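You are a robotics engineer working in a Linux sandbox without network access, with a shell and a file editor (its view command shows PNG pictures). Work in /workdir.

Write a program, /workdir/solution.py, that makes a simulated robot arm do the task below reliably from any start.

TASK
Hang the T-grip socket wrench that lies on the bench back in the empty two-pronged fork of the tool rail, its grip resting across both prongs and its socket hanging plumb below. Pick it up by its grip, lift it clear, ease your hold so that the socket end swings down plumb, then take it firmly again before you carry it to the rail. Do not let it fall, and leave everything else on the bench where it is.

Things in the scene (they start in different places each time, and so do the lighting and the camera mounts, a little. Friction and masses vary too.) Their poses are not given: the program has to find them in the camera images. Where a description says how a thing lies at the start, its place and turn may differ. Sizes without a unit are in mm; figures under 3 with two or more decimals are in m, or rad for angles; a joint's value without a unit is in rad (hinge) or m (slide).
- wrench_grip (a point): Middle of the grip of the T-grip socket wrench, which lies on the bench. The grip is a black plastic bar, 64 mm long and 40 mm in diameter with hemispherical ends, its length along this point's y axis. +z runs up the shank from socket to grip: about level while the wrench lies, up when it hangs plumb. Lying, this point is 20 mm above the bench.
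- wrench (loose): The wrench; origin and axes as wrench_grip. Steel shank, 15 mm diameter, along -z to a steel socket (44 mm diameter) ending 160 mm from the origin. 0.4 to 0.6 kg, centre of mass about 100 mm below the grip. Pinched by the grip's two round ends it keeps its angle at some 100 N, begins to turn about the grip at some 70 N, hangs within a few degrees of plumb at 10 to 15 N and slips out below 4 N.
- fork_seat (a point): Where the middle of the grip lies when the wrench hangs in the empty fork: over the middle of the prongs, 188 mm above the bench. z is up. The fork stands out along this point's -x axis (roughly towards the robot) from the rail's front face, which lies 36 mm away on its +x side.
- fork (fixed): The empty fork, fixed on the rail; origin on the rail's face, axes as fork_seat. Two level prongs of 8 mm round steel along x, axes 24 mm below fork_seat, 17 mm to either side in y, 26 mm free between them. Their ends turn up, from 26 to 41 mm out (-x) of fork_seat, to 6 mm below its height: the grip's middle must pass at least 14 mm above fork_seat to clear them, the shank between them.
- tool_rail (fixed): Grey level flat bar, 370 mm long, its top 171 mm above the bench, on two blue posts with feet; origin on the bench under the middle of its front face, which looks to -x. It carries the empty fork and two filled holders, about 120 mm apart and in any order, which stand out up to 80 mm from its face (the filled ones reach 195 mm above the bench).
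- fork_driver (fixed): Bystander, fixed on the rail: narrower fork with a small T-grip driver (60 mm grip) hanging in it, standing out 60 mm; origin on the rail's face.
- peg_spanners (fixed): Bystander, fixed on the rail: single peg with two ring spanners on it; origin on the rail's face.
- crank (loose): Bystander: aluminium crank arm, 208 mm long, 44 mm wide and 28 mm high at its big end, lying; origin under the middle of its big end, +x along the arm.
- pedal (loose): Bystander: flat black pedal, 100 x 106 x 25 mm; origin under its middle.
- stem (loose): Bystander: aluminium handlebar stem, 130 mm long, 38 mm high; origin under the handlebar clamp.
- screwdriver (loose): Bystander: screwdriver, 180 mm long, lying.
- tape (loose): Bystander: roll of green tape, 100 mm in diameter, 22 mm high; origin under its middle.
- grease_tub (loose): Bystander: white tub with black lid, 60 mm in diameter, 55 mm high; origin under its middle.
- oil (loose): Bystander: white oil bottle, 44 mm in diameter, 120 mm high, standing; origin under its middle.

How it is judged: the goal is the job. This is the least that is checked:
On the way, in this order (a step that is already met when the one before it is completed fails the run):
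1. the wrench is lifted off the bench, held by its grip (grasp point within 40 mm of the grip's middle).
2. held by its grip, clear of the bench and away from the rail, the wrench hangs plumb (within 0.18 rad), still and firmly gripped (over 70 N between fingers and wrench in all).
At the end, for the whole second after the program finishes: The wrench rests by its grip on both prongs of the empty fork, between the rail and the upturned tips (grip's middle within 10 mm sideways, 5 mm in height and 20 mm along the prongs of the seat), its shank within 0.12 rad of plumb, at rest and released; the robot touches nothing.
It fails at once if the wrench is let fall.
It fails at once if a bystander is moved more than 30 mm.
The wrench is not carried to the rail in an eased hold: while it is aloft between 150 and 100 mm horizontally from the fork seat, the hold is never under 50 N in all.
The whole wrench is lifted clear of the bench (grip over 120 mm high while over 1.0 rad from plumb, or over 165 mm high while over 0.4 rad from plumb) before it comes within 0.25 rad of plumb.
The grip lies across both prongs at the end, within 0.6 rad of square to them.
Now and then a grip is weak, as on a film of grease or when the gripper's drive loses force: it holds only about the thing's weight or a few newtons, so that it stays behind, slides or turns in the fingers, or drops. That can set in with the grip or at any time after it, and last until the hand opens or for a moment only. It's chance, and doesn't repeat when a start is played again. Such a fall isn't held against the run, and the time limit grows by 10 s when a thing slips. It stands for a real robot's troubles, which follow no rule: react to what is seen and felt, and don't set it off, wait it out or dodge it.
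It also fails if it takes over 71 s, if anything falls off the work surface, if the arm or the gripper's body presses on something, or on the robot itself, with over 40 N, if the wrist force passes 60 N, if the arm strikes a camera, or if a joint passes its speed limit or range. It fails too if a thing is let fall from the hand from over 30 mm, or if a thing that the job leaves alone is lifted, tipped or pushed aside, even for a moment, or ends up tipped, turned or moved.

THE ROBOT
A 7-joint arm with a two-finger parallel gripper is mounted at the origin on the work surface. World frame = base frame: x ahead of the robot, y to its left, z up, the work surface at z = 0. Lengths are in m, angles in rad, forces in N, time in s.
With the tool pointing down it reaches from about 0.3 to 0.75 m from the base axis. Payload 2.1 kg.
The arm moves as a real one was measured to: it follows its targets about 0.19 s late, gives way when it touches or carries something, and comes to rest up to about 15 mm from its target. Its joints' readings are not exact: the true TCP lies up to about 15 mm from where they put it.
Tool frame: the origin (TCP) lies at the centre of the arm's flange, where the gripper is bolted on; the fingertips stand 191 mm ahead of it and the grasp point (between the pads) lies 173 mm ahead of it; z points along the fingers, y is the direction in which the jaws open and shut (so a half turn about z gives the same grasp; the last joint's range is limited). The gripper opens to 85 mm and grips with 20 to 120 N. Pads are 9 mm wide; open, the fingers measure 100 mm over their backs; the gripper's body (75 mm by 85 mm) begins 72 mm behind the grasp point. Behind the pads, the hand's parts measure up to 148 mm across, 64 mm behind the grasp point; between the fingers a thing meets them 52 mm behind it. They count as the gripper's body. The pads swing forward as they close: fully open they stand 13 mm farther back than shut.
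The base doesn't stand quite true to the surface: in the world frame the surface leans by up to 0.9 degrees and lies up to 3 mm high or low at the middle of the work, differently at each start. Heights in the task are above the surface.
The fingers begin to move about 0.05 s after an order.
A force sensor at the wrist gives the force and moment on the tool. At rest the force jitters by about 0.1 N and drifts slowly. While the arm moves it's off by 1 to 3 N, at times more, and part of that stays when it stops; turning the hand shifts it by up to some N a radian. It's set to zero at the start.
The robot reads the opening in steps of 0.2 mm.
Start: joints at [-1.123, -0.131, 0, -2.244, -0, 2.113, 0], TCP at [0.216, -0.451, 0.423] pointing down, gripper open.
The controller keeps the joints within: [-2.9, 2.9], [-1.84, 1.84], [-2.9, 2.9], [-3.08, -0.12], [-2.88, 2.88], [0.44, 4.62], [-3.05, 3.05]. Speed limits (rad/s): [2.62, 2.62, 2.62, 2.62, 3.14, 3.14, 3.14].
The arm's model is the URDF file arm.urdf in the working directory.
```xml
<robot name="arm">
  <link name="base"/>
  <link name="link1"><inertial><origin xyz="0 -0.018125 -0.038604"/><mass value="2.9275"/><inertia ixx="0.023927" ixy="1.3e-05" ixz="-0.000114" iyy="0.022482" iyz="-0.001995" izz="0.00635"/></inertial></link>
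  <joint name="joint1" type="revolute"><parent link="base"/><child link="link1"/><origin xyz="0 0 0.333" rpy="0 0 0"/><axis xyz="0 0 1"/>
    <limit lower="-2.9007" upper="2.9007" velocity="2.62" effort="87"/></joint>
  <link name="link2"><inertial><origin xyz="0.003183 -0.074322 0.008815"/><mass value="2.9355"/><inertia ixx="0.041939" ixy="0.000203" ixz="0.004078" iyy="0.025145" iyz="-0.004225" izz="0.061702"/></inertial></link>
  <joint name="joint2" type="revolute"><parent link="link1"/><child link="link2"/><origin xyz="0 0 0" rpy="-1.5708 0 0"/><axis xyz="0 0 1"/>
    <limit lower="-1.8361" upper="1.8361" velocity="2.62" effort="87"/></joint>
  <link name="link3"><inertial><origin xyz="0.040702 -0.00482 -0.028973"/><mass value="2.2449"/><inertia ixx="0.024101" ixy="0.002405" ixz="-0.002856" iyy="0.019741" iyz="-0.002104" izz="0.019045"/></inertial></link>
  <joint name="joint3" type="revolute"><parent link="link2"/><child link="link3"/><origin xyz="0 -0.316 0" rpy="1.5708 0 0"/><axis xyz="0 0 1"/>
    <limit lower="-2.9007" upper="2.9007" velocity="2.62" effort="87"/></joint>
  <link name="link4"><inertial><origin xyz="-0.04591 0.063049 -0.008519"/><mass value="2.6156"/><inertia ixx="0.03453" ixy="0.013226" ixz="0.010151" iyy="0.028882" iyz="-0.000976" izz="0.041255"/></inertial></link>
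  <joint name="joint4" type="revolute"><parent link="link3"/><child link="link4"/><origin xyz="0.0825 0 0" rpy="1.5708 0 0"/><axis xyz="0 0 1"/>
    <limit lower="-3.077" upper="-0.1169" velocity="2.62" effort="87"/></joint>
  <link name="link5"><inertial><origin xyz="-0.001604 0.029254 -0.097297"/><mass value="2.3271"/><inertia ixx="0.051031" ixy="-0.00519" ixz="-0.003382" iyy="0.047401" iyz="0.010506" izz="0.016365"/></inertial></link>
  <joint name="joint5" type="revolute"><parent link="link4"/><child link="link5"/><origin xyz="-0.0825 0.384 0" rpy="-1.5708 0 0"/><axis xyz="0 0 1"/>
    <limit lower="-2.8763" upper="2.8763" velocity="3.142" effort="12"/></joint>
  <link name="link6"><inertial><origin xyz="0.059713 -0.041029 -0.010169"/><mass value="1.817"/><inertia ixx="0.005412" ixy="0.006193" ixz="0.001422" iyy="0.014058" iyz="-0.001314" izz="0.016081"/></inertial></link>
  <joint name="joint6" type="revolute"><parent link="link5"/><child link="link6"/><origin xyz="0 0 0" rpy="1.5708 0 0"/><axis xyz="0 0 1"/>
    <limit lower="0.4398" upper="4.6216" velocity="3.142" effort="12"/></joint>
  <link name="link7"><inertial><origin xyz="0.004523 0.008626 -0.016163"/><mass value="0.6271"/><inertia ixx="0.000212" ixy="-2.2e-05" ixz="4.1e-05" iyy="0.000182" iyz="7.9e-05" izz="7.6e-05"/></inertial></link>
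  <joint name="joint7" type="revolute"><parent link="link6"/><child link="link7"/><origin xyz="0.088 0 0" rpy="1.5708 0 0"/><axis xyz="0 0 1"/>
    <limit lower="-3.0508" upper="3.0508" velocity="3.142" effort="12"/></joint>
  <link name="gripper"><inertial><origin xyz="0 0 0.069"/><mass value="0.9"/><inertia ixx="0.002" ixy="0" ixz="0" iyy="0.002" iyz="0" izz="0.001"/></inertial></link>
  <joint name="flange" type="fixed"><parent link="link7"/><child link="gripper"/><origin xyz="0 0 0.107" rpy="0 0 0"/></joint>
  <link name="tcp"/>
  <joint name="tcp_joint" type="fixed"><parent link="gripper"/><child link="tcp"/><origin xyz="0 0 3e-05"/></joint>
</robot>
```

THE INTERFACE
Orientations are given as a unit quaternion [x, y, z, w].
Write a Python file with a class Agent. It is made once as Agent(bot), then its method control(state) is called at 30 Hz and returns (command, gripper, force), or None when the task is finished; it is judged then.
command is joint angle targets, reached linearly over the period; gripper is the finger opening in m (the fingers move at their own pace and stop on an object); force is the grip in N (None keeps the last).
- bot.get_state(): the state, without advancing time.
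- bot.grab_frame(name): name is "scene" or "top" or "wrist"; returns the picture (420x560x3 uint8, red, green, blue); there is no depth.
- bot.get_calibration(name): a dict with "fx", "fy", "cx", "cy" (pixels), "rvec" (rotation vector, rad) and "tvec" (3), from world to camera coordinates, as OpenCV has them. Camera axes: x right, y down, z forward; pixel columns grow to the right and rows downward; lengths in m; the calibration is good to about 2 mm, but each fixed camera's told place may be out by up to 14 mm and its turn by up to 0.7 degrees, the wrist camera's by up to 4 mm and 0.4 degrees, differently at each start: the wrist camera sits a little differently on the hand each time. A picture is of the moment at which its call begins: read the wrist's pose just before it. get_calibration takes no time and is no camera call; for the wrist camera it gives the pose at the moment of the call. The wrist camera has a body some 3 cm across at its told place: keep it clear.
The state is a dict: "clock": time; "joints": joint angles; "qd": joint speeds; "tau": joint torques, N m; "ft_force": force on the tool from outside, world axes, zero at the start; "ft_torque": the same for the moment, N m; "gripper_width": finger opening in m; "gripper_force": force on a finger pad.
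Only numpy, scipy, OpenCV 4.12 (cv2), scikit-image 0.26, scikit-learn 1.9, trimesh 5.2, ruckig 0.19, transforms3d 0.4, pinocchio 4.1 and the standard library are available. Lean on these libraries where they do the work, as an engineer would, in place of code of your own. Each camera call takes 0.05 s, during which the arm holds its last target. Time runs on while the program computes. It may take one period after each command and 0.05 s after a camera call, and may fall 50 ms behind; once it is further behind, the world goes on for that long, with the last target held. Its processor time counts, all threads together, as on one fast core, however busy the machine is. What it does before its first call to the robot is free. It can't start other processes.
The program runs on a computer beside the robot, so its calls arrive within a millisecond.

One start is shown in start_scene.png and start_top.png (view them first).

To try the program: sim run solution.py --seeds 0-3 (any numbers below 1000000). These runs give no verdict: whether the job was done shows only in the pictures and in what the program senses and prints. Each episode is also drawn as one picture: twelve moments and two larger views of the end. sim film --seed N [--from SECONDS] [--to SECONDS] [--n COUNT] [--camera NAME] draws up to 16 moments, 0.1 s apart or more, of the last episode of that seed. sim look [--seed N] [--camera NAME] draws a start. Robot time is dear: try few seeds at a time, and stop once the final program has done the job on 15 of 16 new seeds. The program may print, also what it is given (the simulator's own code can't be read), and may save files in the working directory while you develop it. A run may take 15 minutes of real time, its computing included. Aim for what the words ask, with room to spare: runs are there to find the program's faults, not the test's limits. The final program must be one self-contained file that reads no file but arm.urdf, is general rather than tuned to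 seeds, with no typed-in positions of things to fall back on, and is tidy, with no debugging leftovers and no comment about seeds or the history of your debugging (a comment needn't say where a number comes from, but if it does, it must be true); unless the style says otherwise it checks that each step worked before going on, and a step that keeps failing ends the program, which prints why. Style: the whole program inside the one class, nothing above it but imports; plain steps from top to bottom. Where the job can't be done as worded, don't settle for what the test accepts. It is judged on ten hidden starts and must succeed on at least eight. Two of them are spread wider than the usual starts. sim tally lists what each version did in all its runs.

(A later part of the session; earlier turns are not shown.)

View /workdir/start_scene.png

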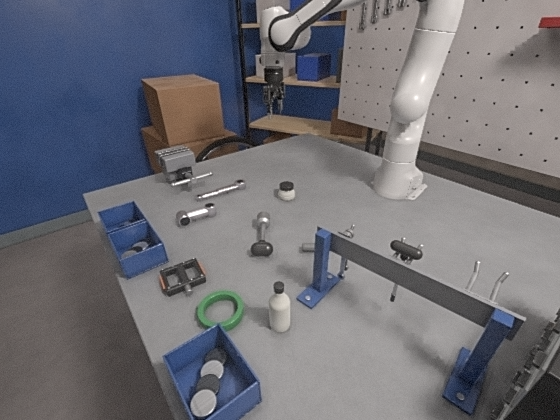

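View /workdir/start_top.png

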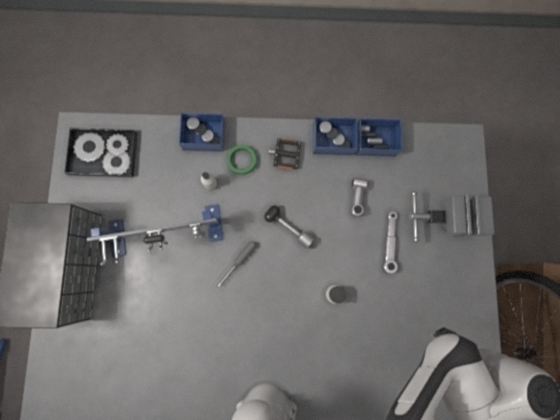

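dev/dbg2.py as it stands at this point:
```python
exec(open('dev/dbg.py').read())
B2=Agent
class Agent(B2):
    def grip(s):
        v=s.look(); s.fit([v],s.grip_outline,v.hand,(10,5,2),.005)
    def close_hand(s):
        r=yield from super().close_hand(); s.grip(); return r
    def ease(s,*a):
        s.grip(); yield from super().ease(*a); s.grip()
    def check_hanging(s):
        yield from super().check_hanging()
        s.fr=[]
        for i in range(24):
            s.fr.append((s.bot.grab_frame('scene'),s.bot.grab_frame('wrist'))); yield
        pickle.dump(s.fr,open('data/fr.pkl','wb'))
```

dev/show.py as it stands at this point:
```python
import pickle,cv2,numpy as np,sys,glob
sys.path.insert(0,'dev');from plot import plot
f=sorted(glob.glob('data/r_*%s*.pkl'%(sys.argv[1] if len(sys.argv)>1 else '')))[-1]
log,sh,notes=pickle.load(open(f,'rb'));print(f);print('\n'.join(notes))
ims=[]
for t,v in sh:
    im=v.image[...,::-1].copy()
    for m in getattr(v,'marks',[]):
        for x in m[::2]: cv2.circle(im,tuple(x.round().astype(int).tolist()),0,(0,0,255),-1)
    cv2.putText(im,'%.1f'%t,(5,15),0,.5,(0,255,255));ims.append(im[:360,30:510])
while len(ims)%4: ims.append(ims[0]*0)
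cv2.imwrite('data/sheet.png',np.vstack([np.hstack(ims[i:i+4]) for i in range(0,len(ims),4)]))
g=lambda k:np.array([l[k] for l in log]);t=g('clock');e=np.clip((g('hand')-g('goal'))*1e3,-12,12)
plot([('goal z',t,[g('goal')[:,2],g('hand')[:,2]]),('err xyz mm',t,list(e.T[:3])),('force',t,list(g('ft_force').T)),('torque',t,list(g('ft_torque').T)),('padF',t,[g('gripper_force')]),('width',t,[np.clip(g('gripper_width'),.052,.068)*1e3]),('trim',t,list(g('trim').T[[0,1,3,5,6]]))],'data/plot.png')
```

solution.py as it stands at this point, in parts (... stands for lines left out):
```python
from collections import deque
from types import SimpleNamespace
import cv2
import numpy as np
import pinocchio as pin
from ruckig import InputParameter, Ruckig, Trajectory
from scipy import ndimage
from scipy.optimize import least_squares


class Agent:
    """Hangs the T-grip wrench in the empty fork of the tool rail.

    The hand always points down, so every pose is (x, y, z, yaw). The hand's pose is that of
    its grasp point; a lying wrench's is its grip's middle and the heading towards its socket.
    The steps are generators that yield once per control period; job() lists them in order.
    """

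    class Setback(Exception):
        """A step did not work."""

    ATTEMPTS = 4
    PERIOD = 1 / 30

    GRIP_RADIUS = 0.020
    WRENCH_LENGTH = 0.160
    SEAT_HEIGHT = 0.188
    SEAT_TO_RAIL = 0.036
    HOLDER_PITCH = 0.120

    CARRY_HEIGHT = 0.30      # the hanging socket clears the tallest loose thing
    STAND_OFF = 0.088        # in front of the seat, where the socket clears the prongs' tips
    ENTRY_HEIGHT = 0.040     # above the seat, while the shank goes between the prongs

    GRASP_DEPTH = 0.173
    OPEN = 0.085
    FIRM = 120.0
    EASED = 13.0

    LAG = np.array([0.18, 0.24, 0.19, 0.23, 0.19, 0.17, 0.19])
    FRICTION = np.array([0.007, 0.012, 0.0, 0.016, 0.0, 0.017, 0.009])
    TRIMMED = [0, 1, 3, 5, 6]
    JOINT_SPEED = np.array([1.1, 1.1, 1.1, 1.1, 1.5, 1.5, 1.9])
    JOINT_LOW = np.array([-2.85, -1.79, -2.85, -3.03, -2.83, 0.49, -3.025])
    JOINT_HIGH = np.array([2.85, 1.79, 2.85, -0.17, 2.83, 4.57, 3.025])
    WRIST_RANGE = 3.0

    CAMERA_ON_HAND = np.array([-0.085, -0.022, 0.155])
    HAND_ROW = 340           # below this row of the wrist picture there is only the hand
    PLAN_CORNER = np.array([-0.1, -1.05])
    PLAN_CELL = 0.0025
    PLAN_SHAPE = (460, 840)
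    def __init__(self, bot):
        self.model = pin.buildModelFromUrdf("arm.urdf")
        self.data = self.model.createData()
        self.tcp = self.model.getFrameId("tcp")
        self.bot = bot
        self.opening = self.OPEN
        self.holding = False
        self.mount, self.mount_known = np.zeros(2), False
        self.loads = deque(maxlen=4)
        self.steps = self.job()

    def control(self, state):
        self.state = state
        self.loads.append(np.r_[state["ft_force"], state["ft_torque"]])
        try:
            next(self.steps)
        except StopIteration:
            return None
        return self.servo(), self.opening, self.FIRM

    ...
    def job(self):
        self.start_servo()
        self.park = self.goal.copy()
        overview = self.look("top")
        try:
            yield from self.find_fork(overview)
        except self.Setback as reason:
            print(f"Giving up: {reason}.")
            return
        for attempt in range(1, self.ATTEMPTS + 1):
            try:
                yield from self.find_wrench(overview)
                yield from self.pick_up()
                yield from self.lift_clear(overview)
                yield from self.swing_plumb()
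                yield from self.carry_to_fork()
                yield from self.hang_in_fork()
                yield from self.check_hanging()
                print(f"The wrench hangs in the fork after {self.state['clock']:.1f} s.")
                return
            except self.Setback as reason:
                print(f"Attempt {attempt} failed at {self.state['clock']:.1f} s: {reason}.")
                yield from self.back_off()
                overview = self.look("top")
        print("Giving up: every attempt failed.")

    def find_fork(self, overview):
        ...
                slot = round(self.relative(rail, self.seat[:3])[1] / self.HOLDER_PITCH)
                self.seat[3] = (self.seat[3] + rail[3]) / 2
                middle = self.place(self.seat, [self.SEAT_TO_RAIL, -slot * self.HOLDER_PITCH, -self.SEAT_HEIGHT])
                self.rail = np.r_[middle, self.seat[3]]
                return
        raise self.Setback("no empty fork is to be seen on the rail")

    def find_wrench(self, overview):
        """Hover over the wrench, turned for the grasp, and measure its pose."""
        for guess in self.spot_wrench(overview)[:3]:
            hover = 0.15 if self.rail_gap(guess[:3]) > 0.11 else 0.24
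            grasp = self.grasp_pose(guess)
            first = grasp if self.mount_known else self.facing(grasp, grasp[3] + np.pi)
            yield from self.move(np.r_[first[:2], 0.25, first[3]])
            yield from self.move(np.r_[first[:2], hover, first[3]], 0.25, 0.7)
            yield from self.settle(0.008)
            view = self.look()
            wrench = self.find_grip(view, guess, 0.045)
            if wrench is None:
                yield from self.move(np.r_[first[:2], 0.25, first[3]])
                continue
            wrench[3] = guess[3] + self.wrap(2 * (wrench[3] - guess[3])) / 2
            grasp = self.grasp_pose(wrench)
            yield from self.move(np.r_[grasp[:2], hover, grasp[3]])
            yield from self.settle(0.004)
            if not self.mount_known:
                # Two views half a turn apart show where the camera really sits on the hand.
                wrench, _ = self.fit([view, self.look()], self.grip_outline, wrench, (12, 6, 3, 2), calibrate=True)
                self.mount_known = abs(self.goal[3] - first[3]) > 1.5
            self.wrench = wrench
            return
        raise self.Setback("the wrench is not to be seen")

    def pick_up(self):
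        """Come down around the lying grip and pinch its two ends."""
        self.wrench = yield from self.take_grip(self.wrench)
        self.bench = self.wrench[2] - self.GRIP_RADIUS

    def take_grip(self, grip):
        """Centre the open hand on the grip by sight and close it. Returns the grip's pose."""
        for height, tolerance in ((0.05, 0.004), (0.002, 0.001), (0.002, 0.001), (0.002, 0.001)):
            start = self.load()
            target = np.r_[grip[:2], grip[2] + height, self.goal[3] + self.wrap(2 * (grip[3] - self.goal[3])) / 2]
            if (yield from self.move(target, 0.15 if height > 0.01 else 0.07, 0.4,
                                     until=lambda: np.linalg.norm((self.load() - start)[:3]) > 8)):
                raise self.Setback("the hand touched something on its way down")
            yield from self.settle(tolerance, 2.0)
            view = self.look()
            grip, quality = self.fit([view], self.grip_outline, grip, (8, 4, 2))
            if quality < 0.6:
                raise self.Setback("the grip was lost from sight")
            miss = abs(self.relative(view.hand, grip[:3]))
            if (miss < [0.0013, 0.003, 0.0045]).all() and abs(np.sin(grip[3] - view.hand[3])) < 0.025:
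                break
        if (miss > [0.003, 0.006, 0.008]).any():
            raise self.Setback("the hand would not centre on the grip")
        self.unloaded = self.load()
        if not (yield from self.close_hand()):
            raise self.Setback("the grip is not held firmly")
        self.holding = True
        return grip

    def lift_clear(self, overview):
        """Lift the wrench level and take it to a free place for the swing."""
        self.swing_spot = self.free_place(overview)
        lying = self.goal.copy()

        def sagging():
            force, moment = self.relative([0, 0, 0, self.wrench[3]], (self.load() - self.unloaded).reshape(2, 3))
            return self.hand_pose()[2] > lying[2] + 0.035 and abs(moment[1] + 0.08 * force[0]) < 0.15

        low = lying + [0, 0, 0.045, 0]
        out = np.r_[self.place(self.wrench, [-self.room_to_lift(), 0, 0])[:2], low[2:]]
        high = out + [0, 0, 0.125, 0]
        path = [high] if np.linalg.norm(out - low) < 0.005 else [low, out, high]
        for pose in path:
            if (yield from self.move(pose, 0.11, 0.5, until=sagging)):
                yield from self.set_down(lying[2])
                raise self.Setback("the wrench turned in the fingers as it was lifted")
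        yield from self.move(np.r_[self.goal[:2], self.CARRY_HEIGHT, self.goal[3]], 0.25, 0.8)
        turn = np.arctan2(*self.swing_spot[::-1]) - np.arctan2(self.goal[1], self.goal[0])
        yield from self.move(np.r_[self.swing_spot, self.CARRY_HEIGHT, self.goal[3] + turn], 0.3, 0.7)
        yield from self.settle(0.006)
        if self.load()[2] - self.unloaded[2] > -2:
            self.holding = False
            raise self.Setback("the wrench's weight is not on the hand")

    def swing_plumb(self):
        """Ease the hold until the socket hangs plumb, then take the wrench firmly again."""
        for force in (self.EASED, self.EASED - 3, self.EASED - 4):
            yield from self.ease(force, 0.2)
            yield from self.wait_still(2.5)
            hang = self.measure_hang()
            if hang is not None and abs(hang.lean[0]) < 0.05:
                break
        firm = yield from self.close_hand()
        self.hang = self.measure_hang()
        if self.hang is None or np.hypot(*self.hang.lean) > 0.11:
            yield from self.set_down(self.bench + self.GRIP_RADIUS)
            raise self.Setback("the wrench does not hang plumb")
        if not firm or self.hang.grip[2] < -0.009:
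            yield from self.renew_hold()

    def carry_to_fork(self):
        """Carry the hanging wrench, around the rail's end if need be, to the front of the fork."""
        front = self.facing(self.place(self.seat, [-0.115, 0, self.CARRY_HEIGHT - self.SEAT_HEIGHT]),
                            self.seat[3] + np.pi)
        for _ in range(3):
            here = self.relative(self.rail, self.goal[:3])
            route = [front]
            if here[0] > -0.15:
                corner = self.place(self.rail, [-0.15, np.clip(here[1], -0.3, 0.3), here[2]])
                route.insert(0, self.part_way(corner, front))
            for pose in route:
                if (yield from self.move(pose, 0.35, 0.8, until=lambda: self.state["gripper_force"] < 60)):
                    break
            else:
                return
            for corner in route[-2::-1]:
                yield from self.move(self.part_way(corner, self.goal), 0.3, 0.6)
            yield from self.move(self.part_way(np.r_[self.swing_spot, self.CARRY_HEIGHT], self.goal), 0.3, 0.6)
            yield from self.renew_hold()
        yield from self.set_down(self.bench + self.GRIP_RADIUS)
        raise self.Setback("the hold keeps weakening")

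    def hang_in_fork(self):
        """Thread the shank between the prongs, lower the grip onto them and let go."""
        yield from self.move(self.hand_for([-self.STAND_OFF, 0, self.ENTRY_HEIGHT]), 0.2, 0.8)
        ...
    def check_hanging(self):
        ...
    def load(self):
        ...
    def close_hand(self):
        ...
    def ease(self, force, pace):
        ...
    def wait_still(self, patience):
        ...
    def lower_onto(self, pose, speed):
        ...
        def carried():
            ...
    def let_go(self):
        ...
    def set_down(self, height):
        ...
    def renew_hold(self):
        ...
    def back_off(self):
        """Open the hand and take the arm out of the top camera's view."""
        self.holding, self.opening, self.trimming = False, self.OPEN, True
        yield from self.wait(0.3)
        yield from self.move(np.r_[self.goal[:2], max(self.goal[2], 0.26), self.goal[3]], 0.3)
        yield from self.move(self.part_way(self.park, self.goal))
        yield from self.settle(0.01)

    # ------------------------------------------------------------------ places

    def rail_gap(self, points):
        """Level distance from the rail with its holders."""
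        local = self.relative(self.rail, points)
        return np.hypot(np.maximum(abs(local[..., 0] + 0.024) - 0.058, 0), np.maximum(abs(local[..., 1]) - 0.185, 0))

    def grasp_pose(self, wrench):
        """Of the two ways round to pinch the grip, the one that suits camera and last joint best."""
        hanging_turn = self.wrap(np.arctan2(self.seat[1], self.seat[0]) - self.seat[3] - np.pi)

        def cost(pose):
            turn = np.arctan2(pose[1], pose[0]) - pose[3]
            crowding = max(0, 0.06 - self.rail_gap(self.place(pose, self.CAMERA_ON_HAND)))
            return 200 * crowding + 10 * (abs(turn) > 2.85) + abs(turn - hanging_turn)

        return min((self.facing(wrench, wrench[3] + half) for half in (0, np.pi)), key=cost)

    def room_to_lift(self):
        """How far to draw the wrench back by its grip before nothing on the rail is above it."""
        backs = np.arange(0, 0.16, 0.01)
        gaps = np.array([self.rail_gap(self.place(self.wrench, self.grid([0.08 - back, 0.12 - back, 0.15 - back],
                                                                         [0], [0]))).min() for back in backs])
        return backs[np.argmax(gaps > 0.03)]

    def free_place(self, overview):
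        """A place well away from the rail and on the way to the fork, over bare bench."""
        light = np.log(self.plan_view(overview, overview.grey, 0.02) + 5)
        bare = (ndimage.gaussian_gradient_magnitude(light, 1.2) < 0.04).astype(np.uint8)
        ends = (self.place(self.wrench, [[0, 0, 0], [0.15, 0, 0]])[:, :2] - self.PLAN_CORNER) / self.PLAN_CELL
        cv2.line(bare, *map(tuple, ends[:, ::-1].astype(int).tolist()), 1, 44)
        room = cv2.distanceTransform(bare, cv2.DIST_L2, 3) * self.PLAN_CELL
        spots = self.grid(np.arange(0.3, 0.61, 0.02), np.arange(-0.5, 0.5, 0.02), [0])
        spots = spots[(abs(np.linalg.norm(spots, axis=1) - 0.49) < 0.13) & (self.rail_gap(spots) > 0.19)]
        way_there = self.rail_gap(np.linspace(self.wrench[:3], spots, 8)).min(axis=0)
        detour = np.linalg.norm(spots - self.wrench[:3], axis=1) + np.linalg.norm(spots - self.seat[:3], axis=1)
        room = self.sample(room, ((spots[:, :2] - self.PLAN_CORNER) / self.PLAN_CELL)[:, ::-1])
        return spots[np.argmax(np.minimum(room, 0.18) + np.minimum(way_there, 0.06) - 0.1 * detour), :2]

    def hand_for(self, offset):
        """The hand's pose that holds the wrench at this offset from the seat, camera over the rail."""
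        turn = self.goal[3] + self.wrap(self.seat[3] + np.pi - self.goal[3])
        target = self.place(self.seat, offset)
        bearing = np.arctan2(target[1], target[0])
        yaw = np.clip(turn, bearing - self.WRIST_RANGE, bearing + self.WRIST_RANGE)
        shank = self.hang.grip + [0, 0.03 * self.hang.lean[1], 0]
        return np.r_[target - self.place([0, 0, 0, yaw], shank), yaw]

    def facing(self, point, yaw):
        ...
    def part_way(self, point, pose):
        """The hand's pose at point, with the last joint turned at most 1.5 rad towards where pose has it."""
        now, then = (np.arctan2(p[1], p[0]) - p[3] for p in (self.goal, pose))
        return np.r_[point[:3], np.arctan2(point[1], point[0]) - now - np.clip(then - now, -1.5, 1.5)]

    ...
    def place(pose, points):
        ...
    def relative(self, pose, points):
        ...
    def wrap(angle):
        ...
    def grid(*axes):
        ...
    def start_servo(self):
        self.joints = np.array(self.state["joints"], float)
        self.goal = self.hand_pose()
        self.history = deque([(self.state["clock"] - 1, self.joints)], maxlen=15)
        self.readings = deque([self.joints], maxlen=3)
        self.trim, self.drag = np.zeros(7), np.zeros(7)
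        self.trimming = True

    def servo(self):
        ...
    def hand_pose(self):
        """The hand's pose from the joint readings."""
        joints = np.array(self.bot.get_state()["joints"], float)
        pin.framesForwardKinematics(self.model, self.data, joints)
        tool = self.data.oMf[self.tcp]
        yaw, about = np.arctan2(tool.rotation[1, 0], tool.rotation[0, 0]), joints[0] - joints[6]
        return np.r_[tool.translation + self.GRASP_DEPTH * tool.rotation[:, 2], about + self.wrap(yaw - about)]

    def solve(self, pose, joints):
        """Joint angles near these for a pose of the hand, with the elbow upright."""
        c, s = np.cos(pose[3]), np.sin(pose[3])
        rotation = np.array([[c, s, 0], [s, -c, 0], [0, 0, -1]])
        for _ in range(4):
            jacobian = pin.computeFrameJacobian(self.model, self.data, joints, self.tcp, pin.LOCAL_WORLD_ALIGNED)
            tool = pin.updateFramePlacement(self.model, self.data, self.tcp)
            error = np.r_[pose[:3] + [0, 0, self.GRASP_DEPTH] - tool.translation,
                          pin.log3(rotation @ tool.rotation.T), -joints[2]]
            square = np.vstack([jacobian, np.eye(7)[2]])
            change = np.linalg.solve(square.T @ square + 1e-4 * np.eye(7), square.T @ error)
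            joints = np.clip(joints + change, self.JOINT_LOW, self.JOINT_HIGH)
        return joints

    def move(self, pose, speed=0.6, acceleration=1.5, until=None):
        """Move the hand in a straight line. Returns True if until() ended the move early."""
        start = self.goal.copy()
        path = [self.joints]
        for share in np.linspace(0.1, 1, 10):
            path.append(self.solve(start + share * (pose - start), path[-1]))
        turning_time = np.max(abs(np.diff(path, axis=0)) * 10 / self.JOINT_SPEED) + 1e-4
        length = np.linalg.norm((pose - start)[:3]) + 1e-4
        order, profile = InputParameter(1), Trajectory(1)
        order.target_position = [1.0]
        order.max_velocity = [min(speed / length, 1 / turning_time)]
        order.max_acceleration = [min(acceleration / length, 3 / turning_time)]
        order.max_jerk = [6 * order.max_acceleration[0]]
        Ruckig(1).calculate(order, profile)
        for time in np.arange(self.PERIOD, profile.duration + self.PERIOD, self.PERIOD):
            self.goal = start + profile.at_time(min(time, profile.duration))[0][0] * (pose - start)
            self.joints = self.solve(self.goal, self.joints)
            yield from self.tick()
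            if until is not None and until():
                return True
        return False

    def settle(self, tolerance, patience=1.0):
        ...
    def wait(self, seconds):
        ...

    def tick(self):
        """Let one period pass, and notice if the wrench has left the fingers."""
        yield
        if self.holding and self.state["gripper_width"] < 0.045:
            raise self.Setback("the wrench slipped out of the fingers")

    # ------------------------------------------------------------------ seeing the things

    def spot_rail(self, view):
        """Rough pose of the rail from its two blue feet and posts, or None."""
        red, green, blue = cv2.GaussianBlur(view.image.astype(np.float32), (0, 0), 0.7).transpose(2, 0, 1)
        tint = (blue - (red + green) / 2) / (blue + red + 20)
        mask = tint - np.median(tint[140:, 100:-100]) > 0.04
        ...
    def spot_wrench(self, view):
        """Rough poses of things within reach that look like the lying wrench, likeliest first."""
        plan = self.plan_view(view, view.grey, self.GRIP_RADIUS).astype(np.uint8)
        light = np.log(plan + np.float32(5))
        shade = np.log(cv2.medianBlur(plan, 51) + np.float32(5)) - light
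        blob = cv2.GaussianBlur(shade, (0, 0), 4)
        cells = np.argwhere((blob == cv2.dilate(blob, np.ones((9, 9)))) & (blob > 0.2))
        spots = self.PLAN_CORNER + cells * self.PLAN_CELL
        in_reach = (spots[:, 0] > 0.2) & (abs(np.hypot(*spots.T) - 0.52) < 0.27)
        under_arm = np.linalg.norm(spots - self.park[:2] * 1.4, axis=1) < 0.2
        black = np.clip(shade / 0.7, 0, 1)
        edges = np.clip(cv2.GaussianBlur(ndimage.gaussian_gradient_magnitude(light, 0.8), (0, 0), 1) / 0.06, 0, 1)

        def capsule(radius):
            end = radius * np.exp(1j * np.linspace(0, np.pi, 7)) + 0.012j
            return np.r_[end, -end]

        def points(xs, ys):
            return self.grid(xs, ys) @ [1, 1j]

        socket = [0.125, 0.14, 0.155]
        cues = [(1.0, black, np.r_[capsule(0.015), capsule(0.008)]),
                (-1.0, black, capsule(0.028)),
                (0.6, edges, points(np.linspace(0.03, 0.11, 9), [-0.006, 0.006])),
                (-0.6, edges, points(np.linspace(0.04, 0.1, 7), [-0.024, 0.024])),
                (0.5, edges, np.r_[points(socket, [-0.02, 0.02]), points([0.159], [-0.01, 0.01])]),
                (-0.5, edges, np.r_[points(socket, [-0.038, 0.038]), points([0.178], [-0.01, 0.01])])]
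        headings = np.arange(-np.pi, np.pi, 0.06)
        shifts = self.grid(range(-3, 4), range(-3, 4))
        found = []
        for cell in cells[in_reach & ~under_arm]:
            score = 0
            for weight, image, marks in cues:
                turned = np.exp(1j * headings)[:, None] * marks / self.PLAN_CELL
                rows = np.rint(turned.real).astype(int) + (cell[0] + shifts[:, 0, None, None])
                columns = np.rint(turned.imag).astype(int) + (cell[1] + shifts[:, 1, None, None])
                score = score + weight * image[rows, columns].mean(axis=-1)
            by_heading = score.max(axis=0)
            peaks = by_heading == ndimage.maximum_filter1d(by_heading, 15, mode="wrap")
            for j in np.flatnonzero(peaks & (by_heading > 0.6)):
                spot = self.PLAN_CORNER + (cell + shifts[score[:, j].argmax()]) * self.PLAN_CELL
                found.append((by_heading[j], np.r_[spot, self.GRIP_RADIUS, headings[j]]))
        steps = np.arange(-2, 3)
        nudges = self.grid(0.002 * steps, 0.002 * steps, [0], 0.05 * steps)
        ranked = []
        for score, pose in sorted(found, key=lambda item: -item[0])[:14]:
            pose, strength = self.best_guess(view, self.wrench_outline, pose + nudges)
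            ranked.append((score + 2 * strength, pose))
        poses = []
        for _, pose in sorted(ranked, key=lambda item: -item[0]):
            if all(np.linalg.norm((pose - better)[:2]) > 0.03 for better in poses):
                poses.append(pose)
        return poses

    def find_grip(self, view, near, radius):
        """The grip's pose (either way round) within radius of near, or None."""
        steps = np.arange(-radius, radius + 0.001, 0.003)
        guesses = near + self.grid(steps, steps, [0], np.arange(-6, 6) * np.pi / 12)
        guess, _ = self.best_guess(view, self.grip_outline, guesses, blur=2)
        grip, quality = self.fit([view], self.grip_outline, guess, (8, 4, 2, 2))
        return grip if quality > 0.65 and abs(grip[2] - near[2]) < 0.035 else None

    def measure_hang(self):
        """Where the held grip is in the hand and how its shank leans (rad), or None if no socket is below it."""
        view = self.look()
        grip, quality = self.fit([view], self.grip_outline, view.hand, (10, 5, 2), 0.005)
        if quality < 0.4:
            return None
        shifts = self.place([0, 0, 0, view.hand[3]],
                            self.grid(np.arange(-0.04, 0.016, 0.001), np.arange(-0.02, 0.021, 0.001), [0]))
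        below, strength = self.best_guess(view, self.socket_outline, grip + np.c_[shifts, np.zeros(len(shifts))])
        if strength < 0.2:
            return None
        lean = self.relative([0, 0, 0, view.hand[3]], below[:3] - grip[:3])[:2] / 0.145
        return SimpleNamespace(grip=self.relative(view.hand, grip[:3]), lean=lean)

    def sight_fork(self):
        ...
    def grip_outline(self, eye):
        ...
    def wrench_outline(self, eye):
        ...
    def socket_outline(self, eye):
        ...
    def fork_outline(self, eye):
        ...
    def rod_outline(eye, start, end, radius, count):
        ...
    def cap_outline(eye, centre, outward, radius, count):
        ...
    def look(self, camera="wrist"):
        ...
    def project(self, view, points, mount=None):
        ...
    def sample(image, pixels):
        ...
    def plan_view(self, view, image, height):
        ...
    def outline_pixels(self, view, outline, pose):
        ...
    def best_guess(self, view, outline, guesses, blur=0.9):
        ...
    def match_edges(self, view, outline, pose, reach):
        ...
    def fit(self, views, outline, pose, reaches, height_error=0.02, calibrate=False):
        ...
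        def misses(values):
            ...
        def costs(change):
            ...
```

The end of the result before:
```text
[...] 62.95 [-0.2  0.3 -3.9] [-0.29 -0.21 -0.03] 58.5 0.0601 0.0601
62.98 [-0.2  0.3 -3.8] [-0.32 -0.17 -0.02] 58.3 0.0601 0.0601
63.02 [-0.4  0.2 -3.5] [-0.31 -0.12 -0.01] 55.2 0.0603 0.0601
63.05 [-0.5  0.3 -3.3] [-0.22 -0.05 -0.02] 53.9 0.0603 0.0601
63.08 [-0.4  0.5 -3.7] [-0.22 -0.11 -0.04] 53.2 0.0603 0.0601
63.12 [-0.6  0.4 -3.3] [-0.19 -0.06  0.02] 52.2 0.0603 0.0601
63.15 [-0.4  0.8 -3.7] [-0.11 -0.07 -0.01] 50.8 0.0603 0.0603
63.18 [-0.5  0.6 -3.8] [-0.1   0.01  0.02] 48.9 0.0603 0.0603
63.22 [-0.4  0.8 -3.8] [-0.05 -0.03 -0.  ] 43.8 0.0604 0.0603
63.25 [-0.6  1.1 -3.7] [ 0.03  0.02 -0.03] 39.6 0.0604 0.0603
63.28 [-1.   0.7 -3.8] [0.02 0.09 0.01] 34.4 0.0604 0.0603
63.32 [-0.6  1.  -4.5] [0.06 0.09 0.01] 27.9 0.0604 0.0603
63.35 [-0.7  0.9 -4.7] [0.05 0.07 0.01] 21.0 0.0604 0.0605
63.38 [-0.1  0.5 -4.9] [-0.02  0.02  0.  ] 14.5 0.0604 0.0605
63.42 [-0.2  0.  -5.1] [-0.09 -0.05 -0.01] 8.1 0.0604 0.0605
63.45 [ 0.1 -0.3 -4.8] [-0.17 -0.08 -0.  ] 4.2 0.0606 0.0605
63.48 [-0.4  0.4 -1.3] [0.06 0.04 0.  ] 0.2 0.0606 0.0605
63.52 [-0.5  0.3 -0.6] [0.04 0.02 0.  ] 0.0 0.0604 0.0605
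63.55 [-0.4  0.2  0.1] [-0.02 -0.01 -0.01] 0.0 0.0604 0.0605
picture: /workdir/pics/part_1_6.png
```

```bash
cd /workdir; python - <<'E'
exec(open('dev/ed.py').read())
rep('''        """A step did not work."""
''','''        """A step did not work."""

    class Touch(Setback):
        """The open hand met something."""
''')
rep('''        self.holding = False
        self.mount,''','''        self.holding, self.untouched = False, None
        self.mount,''')
rep("self.loads = deque(maxlen=4)","self.loads, self.pad_forces = deque(maxlen=4), deque(maxlen=4)")
rep('''state["ft_torque"]])
''','''state["ft_torque"]])
        self.pad_forces.append(state["gripper_force"])
''')
rep("yield from self.lift_clear(overview)","yield from self.lift_clear(self.room_map(overview))")
between("    def find_wrench","    def swing_plumb",'''    def find_wrench(self, overview):
        """Hover over the wrench, turned for the grasp, and measure its pose."""
        hanging = self.facing(self.seat, self.seat[3] + np.pi)
        for guess in self.spot_wrench(overview)[:3]:
            hover = 0.15 if self.rail_gap(guess[:3]) > 0.11 else 0.24
            grasp = self.grasp_pose(guess, hanging, 2.8)
            first = grasp if self.mount_known else self.facing(grasp, grasp[3] + np.pi)
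            yield from self.move(np.r_[first[:2], 0.25, first[3]])
            view = yield from self.look_from(first, hover)
            self.wrench = self.find_grip(view, guess, 0.045)
            if self.wrench is not None:
                break
            yield from self.move(np.r_[first[:2], 0.25, first[3]])
        else:
            raise self.Setback("the wrench is not to be seen")
        self.wrench[3] = guess[3] + self.wrap(2 * (self.wrench[3] - guess[3])) / 2
        grasp = self.grasp_pose(self.wrench, grasp, 2.95)
        if not self.mount_known:
            # Two views half a turn apart show where the camera really sits on the hand.
            opposite = grasp if abs(grasp[3] - first[3]) > 2 else self.facing(grasp, first[3] + np.pi)
            views = [view, (yield from self.look_from(opposite, hover))]
            self.wrench, quality = self.fit(views, self.grip_outline, self.wrench, (12, 6, 3, 2), calibrate=True)
            if quality < 0.55:
                self.mount = np.zeros(2)
                raise self.Setback("the two views of the grip do not agree")
            self.mount_known = True
        if abs(grasp[3] - self.goal[3]) > 0.2:
            yield from self.move(np.r_[grasp[:2], hover, grasp[3]])

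    def pick_up(self):
        """Pinch the two ends of the lying grip, leaning the hand away from anything it meets."""
        socket_side = np.sign(np.cos(self.wrench[3] - self.goal[3]))
        tilt = 0.0
        for _ in range(3):
            try:
                # The grip rolls some 3 mm across the pads as the socket swings down; start it short of the middle.
                self.wrench = yield from self.take_grip(self.wrench, 0.0012 * socket_side, tilt)
                self.bench = self.wrench[2] - self.GRIP_RADIUS
                return
            except self.Touch:
                push = self.relative([0, 0, 0, self.goal[3]], (self.load() - self.untouched)[:3])[0]
                print("The hand met something beside the grip: leaning away.")
                self.untouched = None
                yield from self.move(self.raised(self.goal, self.wrench[2] + 0.1 - self.goal[2], tilt), 0.15, 0.8)
                tilt += 0.35 * (np.sign(push) if abs(push) > 1.5 else socket_side)
                self.opening = 0.078
                yield from self.move(self.raised(np.r_[self.wrench[:3], self.goal[3]], 0.1, tilt), 0.15, 0.5, tilt=tilt)
                yield from self.settle(0.004)
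        raise self.Setback("there is no room for the hand around the grip")

    def take_grip(self, grip, offset=0.0, tilt=0.0):
        """Centre the open hand on the grip by sight and close it. Returns the grip's pose."""
        self.untouched = self.load()
        for height, speed, tolerance in [(0.05, 0.15, 0.004)] + 3 * [(0.002, 0.06, 0.001)]:
            yaw = self.goal[3] + self.wrap(2 * (grip[3] - self.goal[3])) / 2
            target = np.r_[self.place(np.r_[grip[:3], yaw], [-offset, 0, 0]), yaw]
            yield from self.move(self.raised(target, height, tilt), speed, 0.4)
            yield from self.settle(tolerance, 1.7)
            view = self.look()
            grip, quality = self.fit([view], self.grip_outline, grip, (8, 4, 2))
            if quality < 0.55:
                raise self.Setback("the grip was lost from sight")
            miss = self.in_hand(view, grip) - [offset, 0, 0]
            if (abs(miss) < [0.0009, 0.003, 0.0045]).all() and abs(np.sin(grip[3] - view.hand[3])) < 0.025:
                break
        if (abs(miss) > [0.002, 0.005, 0.007]).any():
            raise self.Setback("the hand would not centre on the grip")
        self.unloaded, self.untouched = self.load(), None
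        if not (yield from self.close_hand()):
            raise self.Setback("the grip is not held firmly")
        self.holding = True
        return grip

    def lift_clear(self, room):
        """Lift the wrench level, out from under anything, and take it to a free place for the swing."""
        self.swing_spot = self.free_place(room)
        lying = self.goal.copy()
        for _ in range(3):
            low = self.raised(lying, 0.045, self.tilt)
            out = low + np.r_[self.place([0, 0, 0, self.wrench[3]], [-self.room_to_lift(), 0, 0]), 0]
            high = self.raised(out, 0.125, self.tilt)
            for pose in [high] if np.allclose(out, low) else [low, out, high]:
                if (yield from self.move(pose, 0.11, 0.5, until=self.lift_trouble)):
                    break
            else:
                break
            if self.lift_trouble() == "turned":
                yield from self.set_down(lying[2] - 0.004)
                raise self.Setback("the wrench turned in the fingers as it was lifted")
            print("The wrench is caught under something: drawing it out.")
            shift = np.r_[self.way_out(room), 0]
            yield from self.move(lying + [0, 0, 0.007, 0], 0.1, 0.8)
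            lying, self.wrench = lying + shift, self.wrench + shift
            yield from self.move(lying + [0, 0, 0.007, 0], 0.08, 0.4)
        else:
            yield from self.set_down(lying[2] - 0.004)
            raise self.Setback("the wrench stays caught")
        yield from self.move(np.r_[self.goal[:2], self.CARRY_HEIGHT, self.goal[3]], 0.25, 0.8)
        yield from self.move(self.part_way(np.r_[self.swing_spot, self.CARRY_HEIGHT], self.goal), 0.3, 0.7, tilt=0.0)
        yield from self.settle(0.006)

    def lift_trouble(self):
        """What the wrist feels to be wrong while the level wrench rises: "caught", "turned" or None."""
        force, moment = self.relative([0, 0, 0, self.wrench[3]], (self.load() - self.unloaded).reshape(2, 3))
        lever = 0.08 + self.GRASP_DEPTH * np.sin(self.tilt) ** 2
        offset = self.GRASP_DEPTH * np.sin(self.tilt) * np.cos(self.wrench[3] - self.goal[3])
        about_grip = moment[1] + lever * force[0] - offset * force[2]
        if self.hand_pose()[2] < self.wrench[2] + 0.008:
            return None
        if force[2] < -9 or abs(about_grip) > 0.9:
            return "caught"
        if self.hand_pose()[2] > self.wrench[2] + 0.037 and abs(about_grip) < 0.15:
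            return "turned"
        return None

''')
rep("lever = 0.08 + self.GRASP_DEPTH * np.sin(self.tilt) ** 2\n        ","")
rep("lever * force[0]","0.08 * force[0]")
rep('''        self.holding, self.opening, self.trimming = False, self.OPEN, True
        yield from self.wait(0.3)
        yield from self.move(np.r_[self.goal[:2], max(self.goal[2], 0.26), self.goal[3]], 0.3)
        yield from self.move(self.part_way(self.park, self.goal))
''','''        self.holding, self.untouched, self.trimming = False, None, True
        self.opening = self.OPEN
        yield from self.wait(0.3)
        yield from self.move(self.raised(self.goal, max(0, 0.26 - self.goal[2]), self.tilt), 0.3, 1.0)
        yield from self.move(self.part_way(self.park, self.goal), tilt=0.0)
''')
between("    def grasp_pose","    def room_to_lift",'''    def grasp_pose(self, wrench, like, limit):
        """Of the two ways round to pinch the grip, the one that keeps the camera off the rail,
        the last joint within limit, and that joint nearest to where the pose like has it."""
        def cost(pose):
            crowding = max(0, 0.06 - self.rail_gap(self.place(pose, self.CAMERA_ON_HAND)))
            turn = self.wrist_turn(pose)
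            return 200 * crowding + 10 * (abs(turn) > limit) + abs(turn - self.wrist_turn(like))

        return min((self.facing(wrench, wrench[3] + half) for half in (0, np.pi)), key=cost)

''')
between("    def free_place","    def hand_for",'''    def room_map(self, overview):
        """A function giving the distance from points to the nearest thing, the wrench aside."""
        light = np.log(self.plan_view(overview, overview.grey, 0.02) + 5)
        bare = (ndimage.gaussian_gradient_magnitude(light, 1.2) < 0.04).astype(np.uint8)

        def cells(points):
            return ((points[..., :2] - self.PLAN_CORNER) / self.PLAN_CELL)[..., ::-1]

        ends = cells(self.place(self.wrench, [[0, 0, 0], [0.15, 0, 0]])).astype(int).tolist()
        cv2.line(bare, *ends, 1, 44)
        distances = cv2.distanceTransform(bare, cv2.DIST_L2, 3) * self.PLAN_CELL
        return lambda points: self.sample(distances, cells(points))

    def way_out(self, room):
        """The level shift, more or less grip first, that brings the lying wrench onto the barest bench."""
        footprint = self.place(self.wrench, [[0, 0.04, 0], [0, -0.04, 0], [-0.02, 0, 0], [0.14, 0, 0]])
        swerves = np.array([0, -0.5, 0.5, -1, 1])
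        shifts = -0.08 * np.c_[np.cos(self.wrench[3] + swerves), np.sin(self.wrench[3] + swerves), 0 * swerves]
        rooms = np.minimum(room(footprint + shifts[:, None]), 0.04)
        return shifts[np.argmax(rooms.sum(axis=1) - 0.01 * abs(swerves))]

    def free_place(self, room):
        """A place well away from the rail and on the way to the fork, over bare bench."""
        spots = self.grid(np.arange(0.3, 0.61, 0.02), np.arange(-0.5, 0.5, 0.02), [0])
        spots = spots[(abs(np.linalg.norm(spots, axis=1) - 0.49) < 0.13) & (self.rail_gap(spots) > 0.19)]
        way_there = self.rail_gap(np.linspace(self.wrench[:3], spots, 8)).min(axis=0)
        detour = np.linalg.norm(spots - self.wrench[:3], axis=1) + np.linalg.norm(spots - self.seat[:3], axis=1)
        return spots[np.argmax(np.minimum(room(spots), 0.18) + np.minimum(way_there, 0.06) - 0.1 * detour), :2]

''')
rep('''        now, then = (np.arctan2(p[1], p[0]) - p[3] for p in (self.goal, pose))
        return np.r_[point[:3], np.arctan2(point[1], point[0]) - now - np.clip(then - now, -1.5, 1.5)]
''','''        now, then = self.wrist_turn(self.goal), self.wrist_turn(pose)
        return np.r_[point[:3], np.arctan2(point[1], point[0]) - now - np.clip(then - now, -1.5, 1.5)]

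    def raised(self, pose, height, tilt):
        """The hand's pose drawn back along its tilted axis until it is this much higher."""
        return np.r_[self.place(pose, [height * np.tan(tilt), 0, height]), pose[3]]

    def in_hand(self, view, pose):
        """Where a pose is from the grasp point: across the pads, along the jaws, and up the fingers."""
        x, y, z = self.relative(view.hand, pose[:3])
        return np.array([x * np.cos(self.tilt) - z * np.sin(self.tilt), y, x * np.sin(self.tilt) + z * np.cos(self.tilt)])

    @staticmethod
    def wrist_turn(pose):
        """The last joint's angle at a pose of the hand."""
        return np.arctan2(pose[1], pose[0]) - pose[3]
''')
rep("grip=self.relative(view.hand, grip[:3]), lean","grip=self.in_hand(view, grip), lean")
rep("self.goal = self.hand_pose()\n","self.goal, self.tilt = self.hand_pose(), 0.0\n")
rep("np.arctan2(tool.rotation[1, 0], tool.rotation[0, 0])","np.arctan2(tool.rotation[0, 1], -tool.rotation[1, 1])")
rep('''    def solve(self, pose, joints):
        """Joint angles near these for a pose of the hand, with the elbow upright."""
        c, s = np.cos(pose[3]), np.sin(pose[3])
        rotation = np.array([[c, s, 0], [s, -c, 0], [0, 0, -1]])
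''','''    def solve(self, pose, tilt, joints):
        """Joint angles near these for a pose and tilt of the hand, with the elbow upright."""
        rotation = pin.rpy.rpyToMatrix(np.pi, tilt, pose[3])
''')
rep("pose[:3] + [0, 0, self.GRASP_DEPTH] - tool","pose[:3] - self.GRASP_DEPTH * rotation[:, 2] - tool")
rep('''acceleration=1.5, until=None):''','''acceleration=1.5, until=None, tilt=None):''')
rep('''        start = self.goal.copy()
        path = [self.joints]
        for share in np.linspace(0.1, 1, 10):
            path.append(self.solve(start + share * (pose - start), path[-1]))
''','''        start = np.r_[self.goal, self.tilt]
        change = np.r_[pose, self.tilt if tilt is None else tilt] - start
        path = [self.joints]
        for point in np.linspace(start, start + change, 11)[1:]:
            path.append(self.solve(point[:4], point[4], path[-1]))
''')
rep("np.linalg.norm((pose - start)[:3]) + 1e-4","np.linalg.norm(change[:3]) + 0.2 * abs(change[4]) + 1e-4")
rep('''            self.goal = start + profile.at_time(min(time, profile.duration))[0][0] * (pose - start)
            self.joints = self.solve(self.goal, self.joints)
''','''            point = start + profile.at_time(min(time, profile.duration))[0][0] * change
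            self.goal, self.tilt = point[:4], point[4]
            self.joints = self.solve(self.goal, self.tilt, self.joints)
''')
between("    def tick","    # ------------------------------------------------------------------ seeing",'''    def look_from(self, pose, height):
        yield from self.move(np.r_[pose[:2], height, pose[3]], 0.25, 0.7)
        yield from self.settle(0.006)
        return self.look()

    def tick(self):
        """Let one period pass, and notice if the wrench has left the fingers or the open hand has met something."""
        yield
        if self.holding and (self.state["gripper_width"] < 0.045 or max(self.pad_forces) < 0.5):
            raise self.Setback("the wrench slipped out of the fingers")
        if self.untouched is not None and (np.linalg.norm((self.load() - self.untouched)[:3]) > 4
                                           or min(self.pad_forces) > 1):
            raise self.Touch("the hand met something")

''')
rep("[0.007, 0.012, 0.0, 0.016, 0.0, 0.017, 0.009]","[0.007, 0.012, 0.0, 0.016, 0.008, 0.017, 0.009]")
rep('''        under_arm = np.linalg.norm(spots - self.park[:2] * 1.4, axis=1) < 0.2
''','''        pin.forwardKinematics(self.model, self.data, np.array(self.state["joints"], float))
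        forearm = self.project(view, np.linspace(self.data.oMi[4].translation, self.data.oMi[7].translation, 8))
        pixels = self.project(view, np.c_[spots, np.zeros(len(spots))])
        under_arm = (np.linalg.norm(pixels[:, None] - forearm, axis=2) < 45).any(axis=1)
''')
rep("return grip if quality > 0.65","return grip if quality > 0.6")
rep('''    The hand always points down, so every pose is (x, y, z, yaw). The hand's pose is that of
    its grasp point; a lying wrench's is its grip's middle and the heading towards its socket.
''','''    Every pose is (x, y, z, yaw). The hand's pose is that of its grasp point; it points down,
    unless it has to tilt about the jaws' axis to get past something. A lying wrench's pose is
    its grip's middle and the heading towards its socket.
''')
save()
E
sim run dev/dbg2.py --seeds 7; python dev/show.py
```

View /workdir/data/plot.png

```text
seed 7: ran (46.51 s, 0.89 s of it while the program computed)
  peaks (forces smoothed over 0.04 s; joint_speed as a share of its limit): {'wrist_N': 7.13, 'joint_speed': 0.6}
  printed:
    The wrench hangs in the fork after 45.2 s.
    TAG 1799219721_5006
seed 7 drawn, picture: /workdir/pics/film_10_7.png
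1 run
data/r_1799219721_5006.pkl
  0.0 >find_fork
  3.1 guess fork_outline 0.39
  3.1 fit fork_outline [0.5954 0.2908 0.192  0.1231] q0.60 inhand [ -98.3 -126.  -110.8] 0.043 
  4.3 guess fork_outline 0.28
  4.3 fit fork_outline [0.5924 0.2896 0.194  0.0789] q0.73 inhand [ -70.  -217.7 -118.2] 0.072 
  4.3 >find_wrench
  8.5 guess grip_outline 0.65
  8.5 fit grip_outline [ 0.7015 -0.1554  0.0232  2.5937] q1.00 inhand [  15.1   -4.5 -117.7] 0.015 
 11.1 fit grip_outline [ 0.7001 -0.151   0.0223  2.5962] q1.00 inhand [   3.8   -6.7 -127.1] 0.037 [-3.8816  3.0722]
 11.1 >pick_up
 13.1 fit grip_outline [ 0.6999 -0.1505  0.0246  2.5942] q0.98 inhand [  1.6   0.3 -40. ] 0.000 
 15.7 fit grip_outline [ 0.7002 -0.1507  0.0267  2.5937] q0.93 inhand [ 1.  -0.2  0.9] 0.001 
 16.3 fit grip_outline [ 0.7005 -0.1507  0.0262  2.5982] q0.90 inhand [ 1.6 -0.1 -1.8] 0.005 
 16.3 >lift_clear
 22.2 >swing_plumb
 22.2 fit grip_outline [ 0.3568 -0.0601  0.2924  2.639 ] q0.88 inhand [ 0.9  0.3 -0.7] -0.006 
 25.5 fit grip_outline [ 0.3591 -0.0599  0.2976  2.653 ] q0.92 inhand [ 0.8  0.4 -2.2] 0.011 
 26.0 fit grip_outline [ 0.3592 -0.0599  0.2977  2.653 ] q0.88 inhand [ 0.7  0.3 -2.2] 0.011 
 26.0 guess socket_outline 0.22
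 26.0 hang namespace(grip=array([ 0.0007,  0.0003, -0.0022]), lean=array([ 0.1034, -0.0345])) F14.3 w0.0626
 26.0 fit grip_outline [ 0.3592 -0.06    0.2978  2.6534] q0.88 inhand [ 0.7  0.4 -2.2] 0.012 
 26.3 fit grip_outline [ 0.3593 -0.06    0.2978  2.6548] q0.93 inhand [ 0.7  0.4 -2.2] 0.013 
 27.3 fit grip_outline [ 0.3593 -0.06    0.2978  2.6553] q0.92 inhand [ 0.7  0.4 -2.2] 0.013 
 27.3 guess socket_outline 0.54
 27.3 hang namespace(grip=array([ 0.0007,  0.0004, -0.0022]), lean=array([ 0.0966, -0.0345])) F11.4 w0.0628
 27.3 fit grip_outline [ 0.3593 -0.0599  0.2977  2.6549] q0.92 inhand [ 0.7  0.3 -2.3] 0.013 
 27.6 fit grip_outline [ 0.3594 -0.0601  0.2979  2.6563] q0.92 inhand [ 0.5  0.4 -2.1] 0.014 
 28.2 fit grip_outline [ 0.3594 -0.0601  0.2979  2.6567] q0.92 inhand [ 0.6  0.4 -2.1] 0.015 
 28.2 guess socket_outline 0.54
 28.2 hang namespace(grip=array([ 0.0006,  0.0004, -0.0021]), lean=array([ 0.0621, -0.0276])) F8.8 w0.0630
 28.7 fit grip_outline [ 0.3598 -0.0599  0.2961  2.6566] q0.87 inhand [ 0.8  0.3 -4.1] 0.015 
 28.7 fit grip_outline [ 0.3598 -0.0599  0.2961  2.655 ] q0.92 inhand [ 0.8  0.3 -4.1] 0.013 
 28.7 guess socket_outline 0.51
 28.7 hang namespace(grip=array([ 0.0008,  0.0003, -0.0041]), lean=array([ 0.1034, -0.0345])) F128.3 w0.0573
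 28.7 >carry_to_fork
 30.4 >hang_in_fork
 32.1 guess fork_outline 0.46
 32.1 fit fork_outline [0.5987 0.2831 0.1979 0.0737] q0.60 inhand [-91.4   7.3 -36.5] -0.010 
 32.1 fit grip_outline [0.5062 0.2825 0.2306 3.2381] q0.90 inhand [ 0.9  0.3 -4.2] 0.012 
 32.1 guess socket_outline 0.38
 32.1 hang namespace(grip=array([ 0.0009,  0.0003, -0.0042]), lean=array([ 0.1034, -0.0345])) F128.3 w0.0573
 37.0 >lower_onto
 37.7 >let_go
 37.7 fit grip_outline [0.5919 0.28   0.1997 3.2335] q0.90 inhand [ 1.3  0.2 -4.4] 0.008 
 39.3 fit grip_outline [0.5911 0.2797 0.1999 3.2356] q0.88 inhand [ 1.2  0.4 -2.5] 0.010 
 40.9 >check_hanging
 41.9 guess grip_outline 0.55
 41.9 fit grip_outline [ 0.5884  0.2784  0.1965 -0.0482] q1.00 inhand [  8.8   3.4 -95.8] -0.129
```

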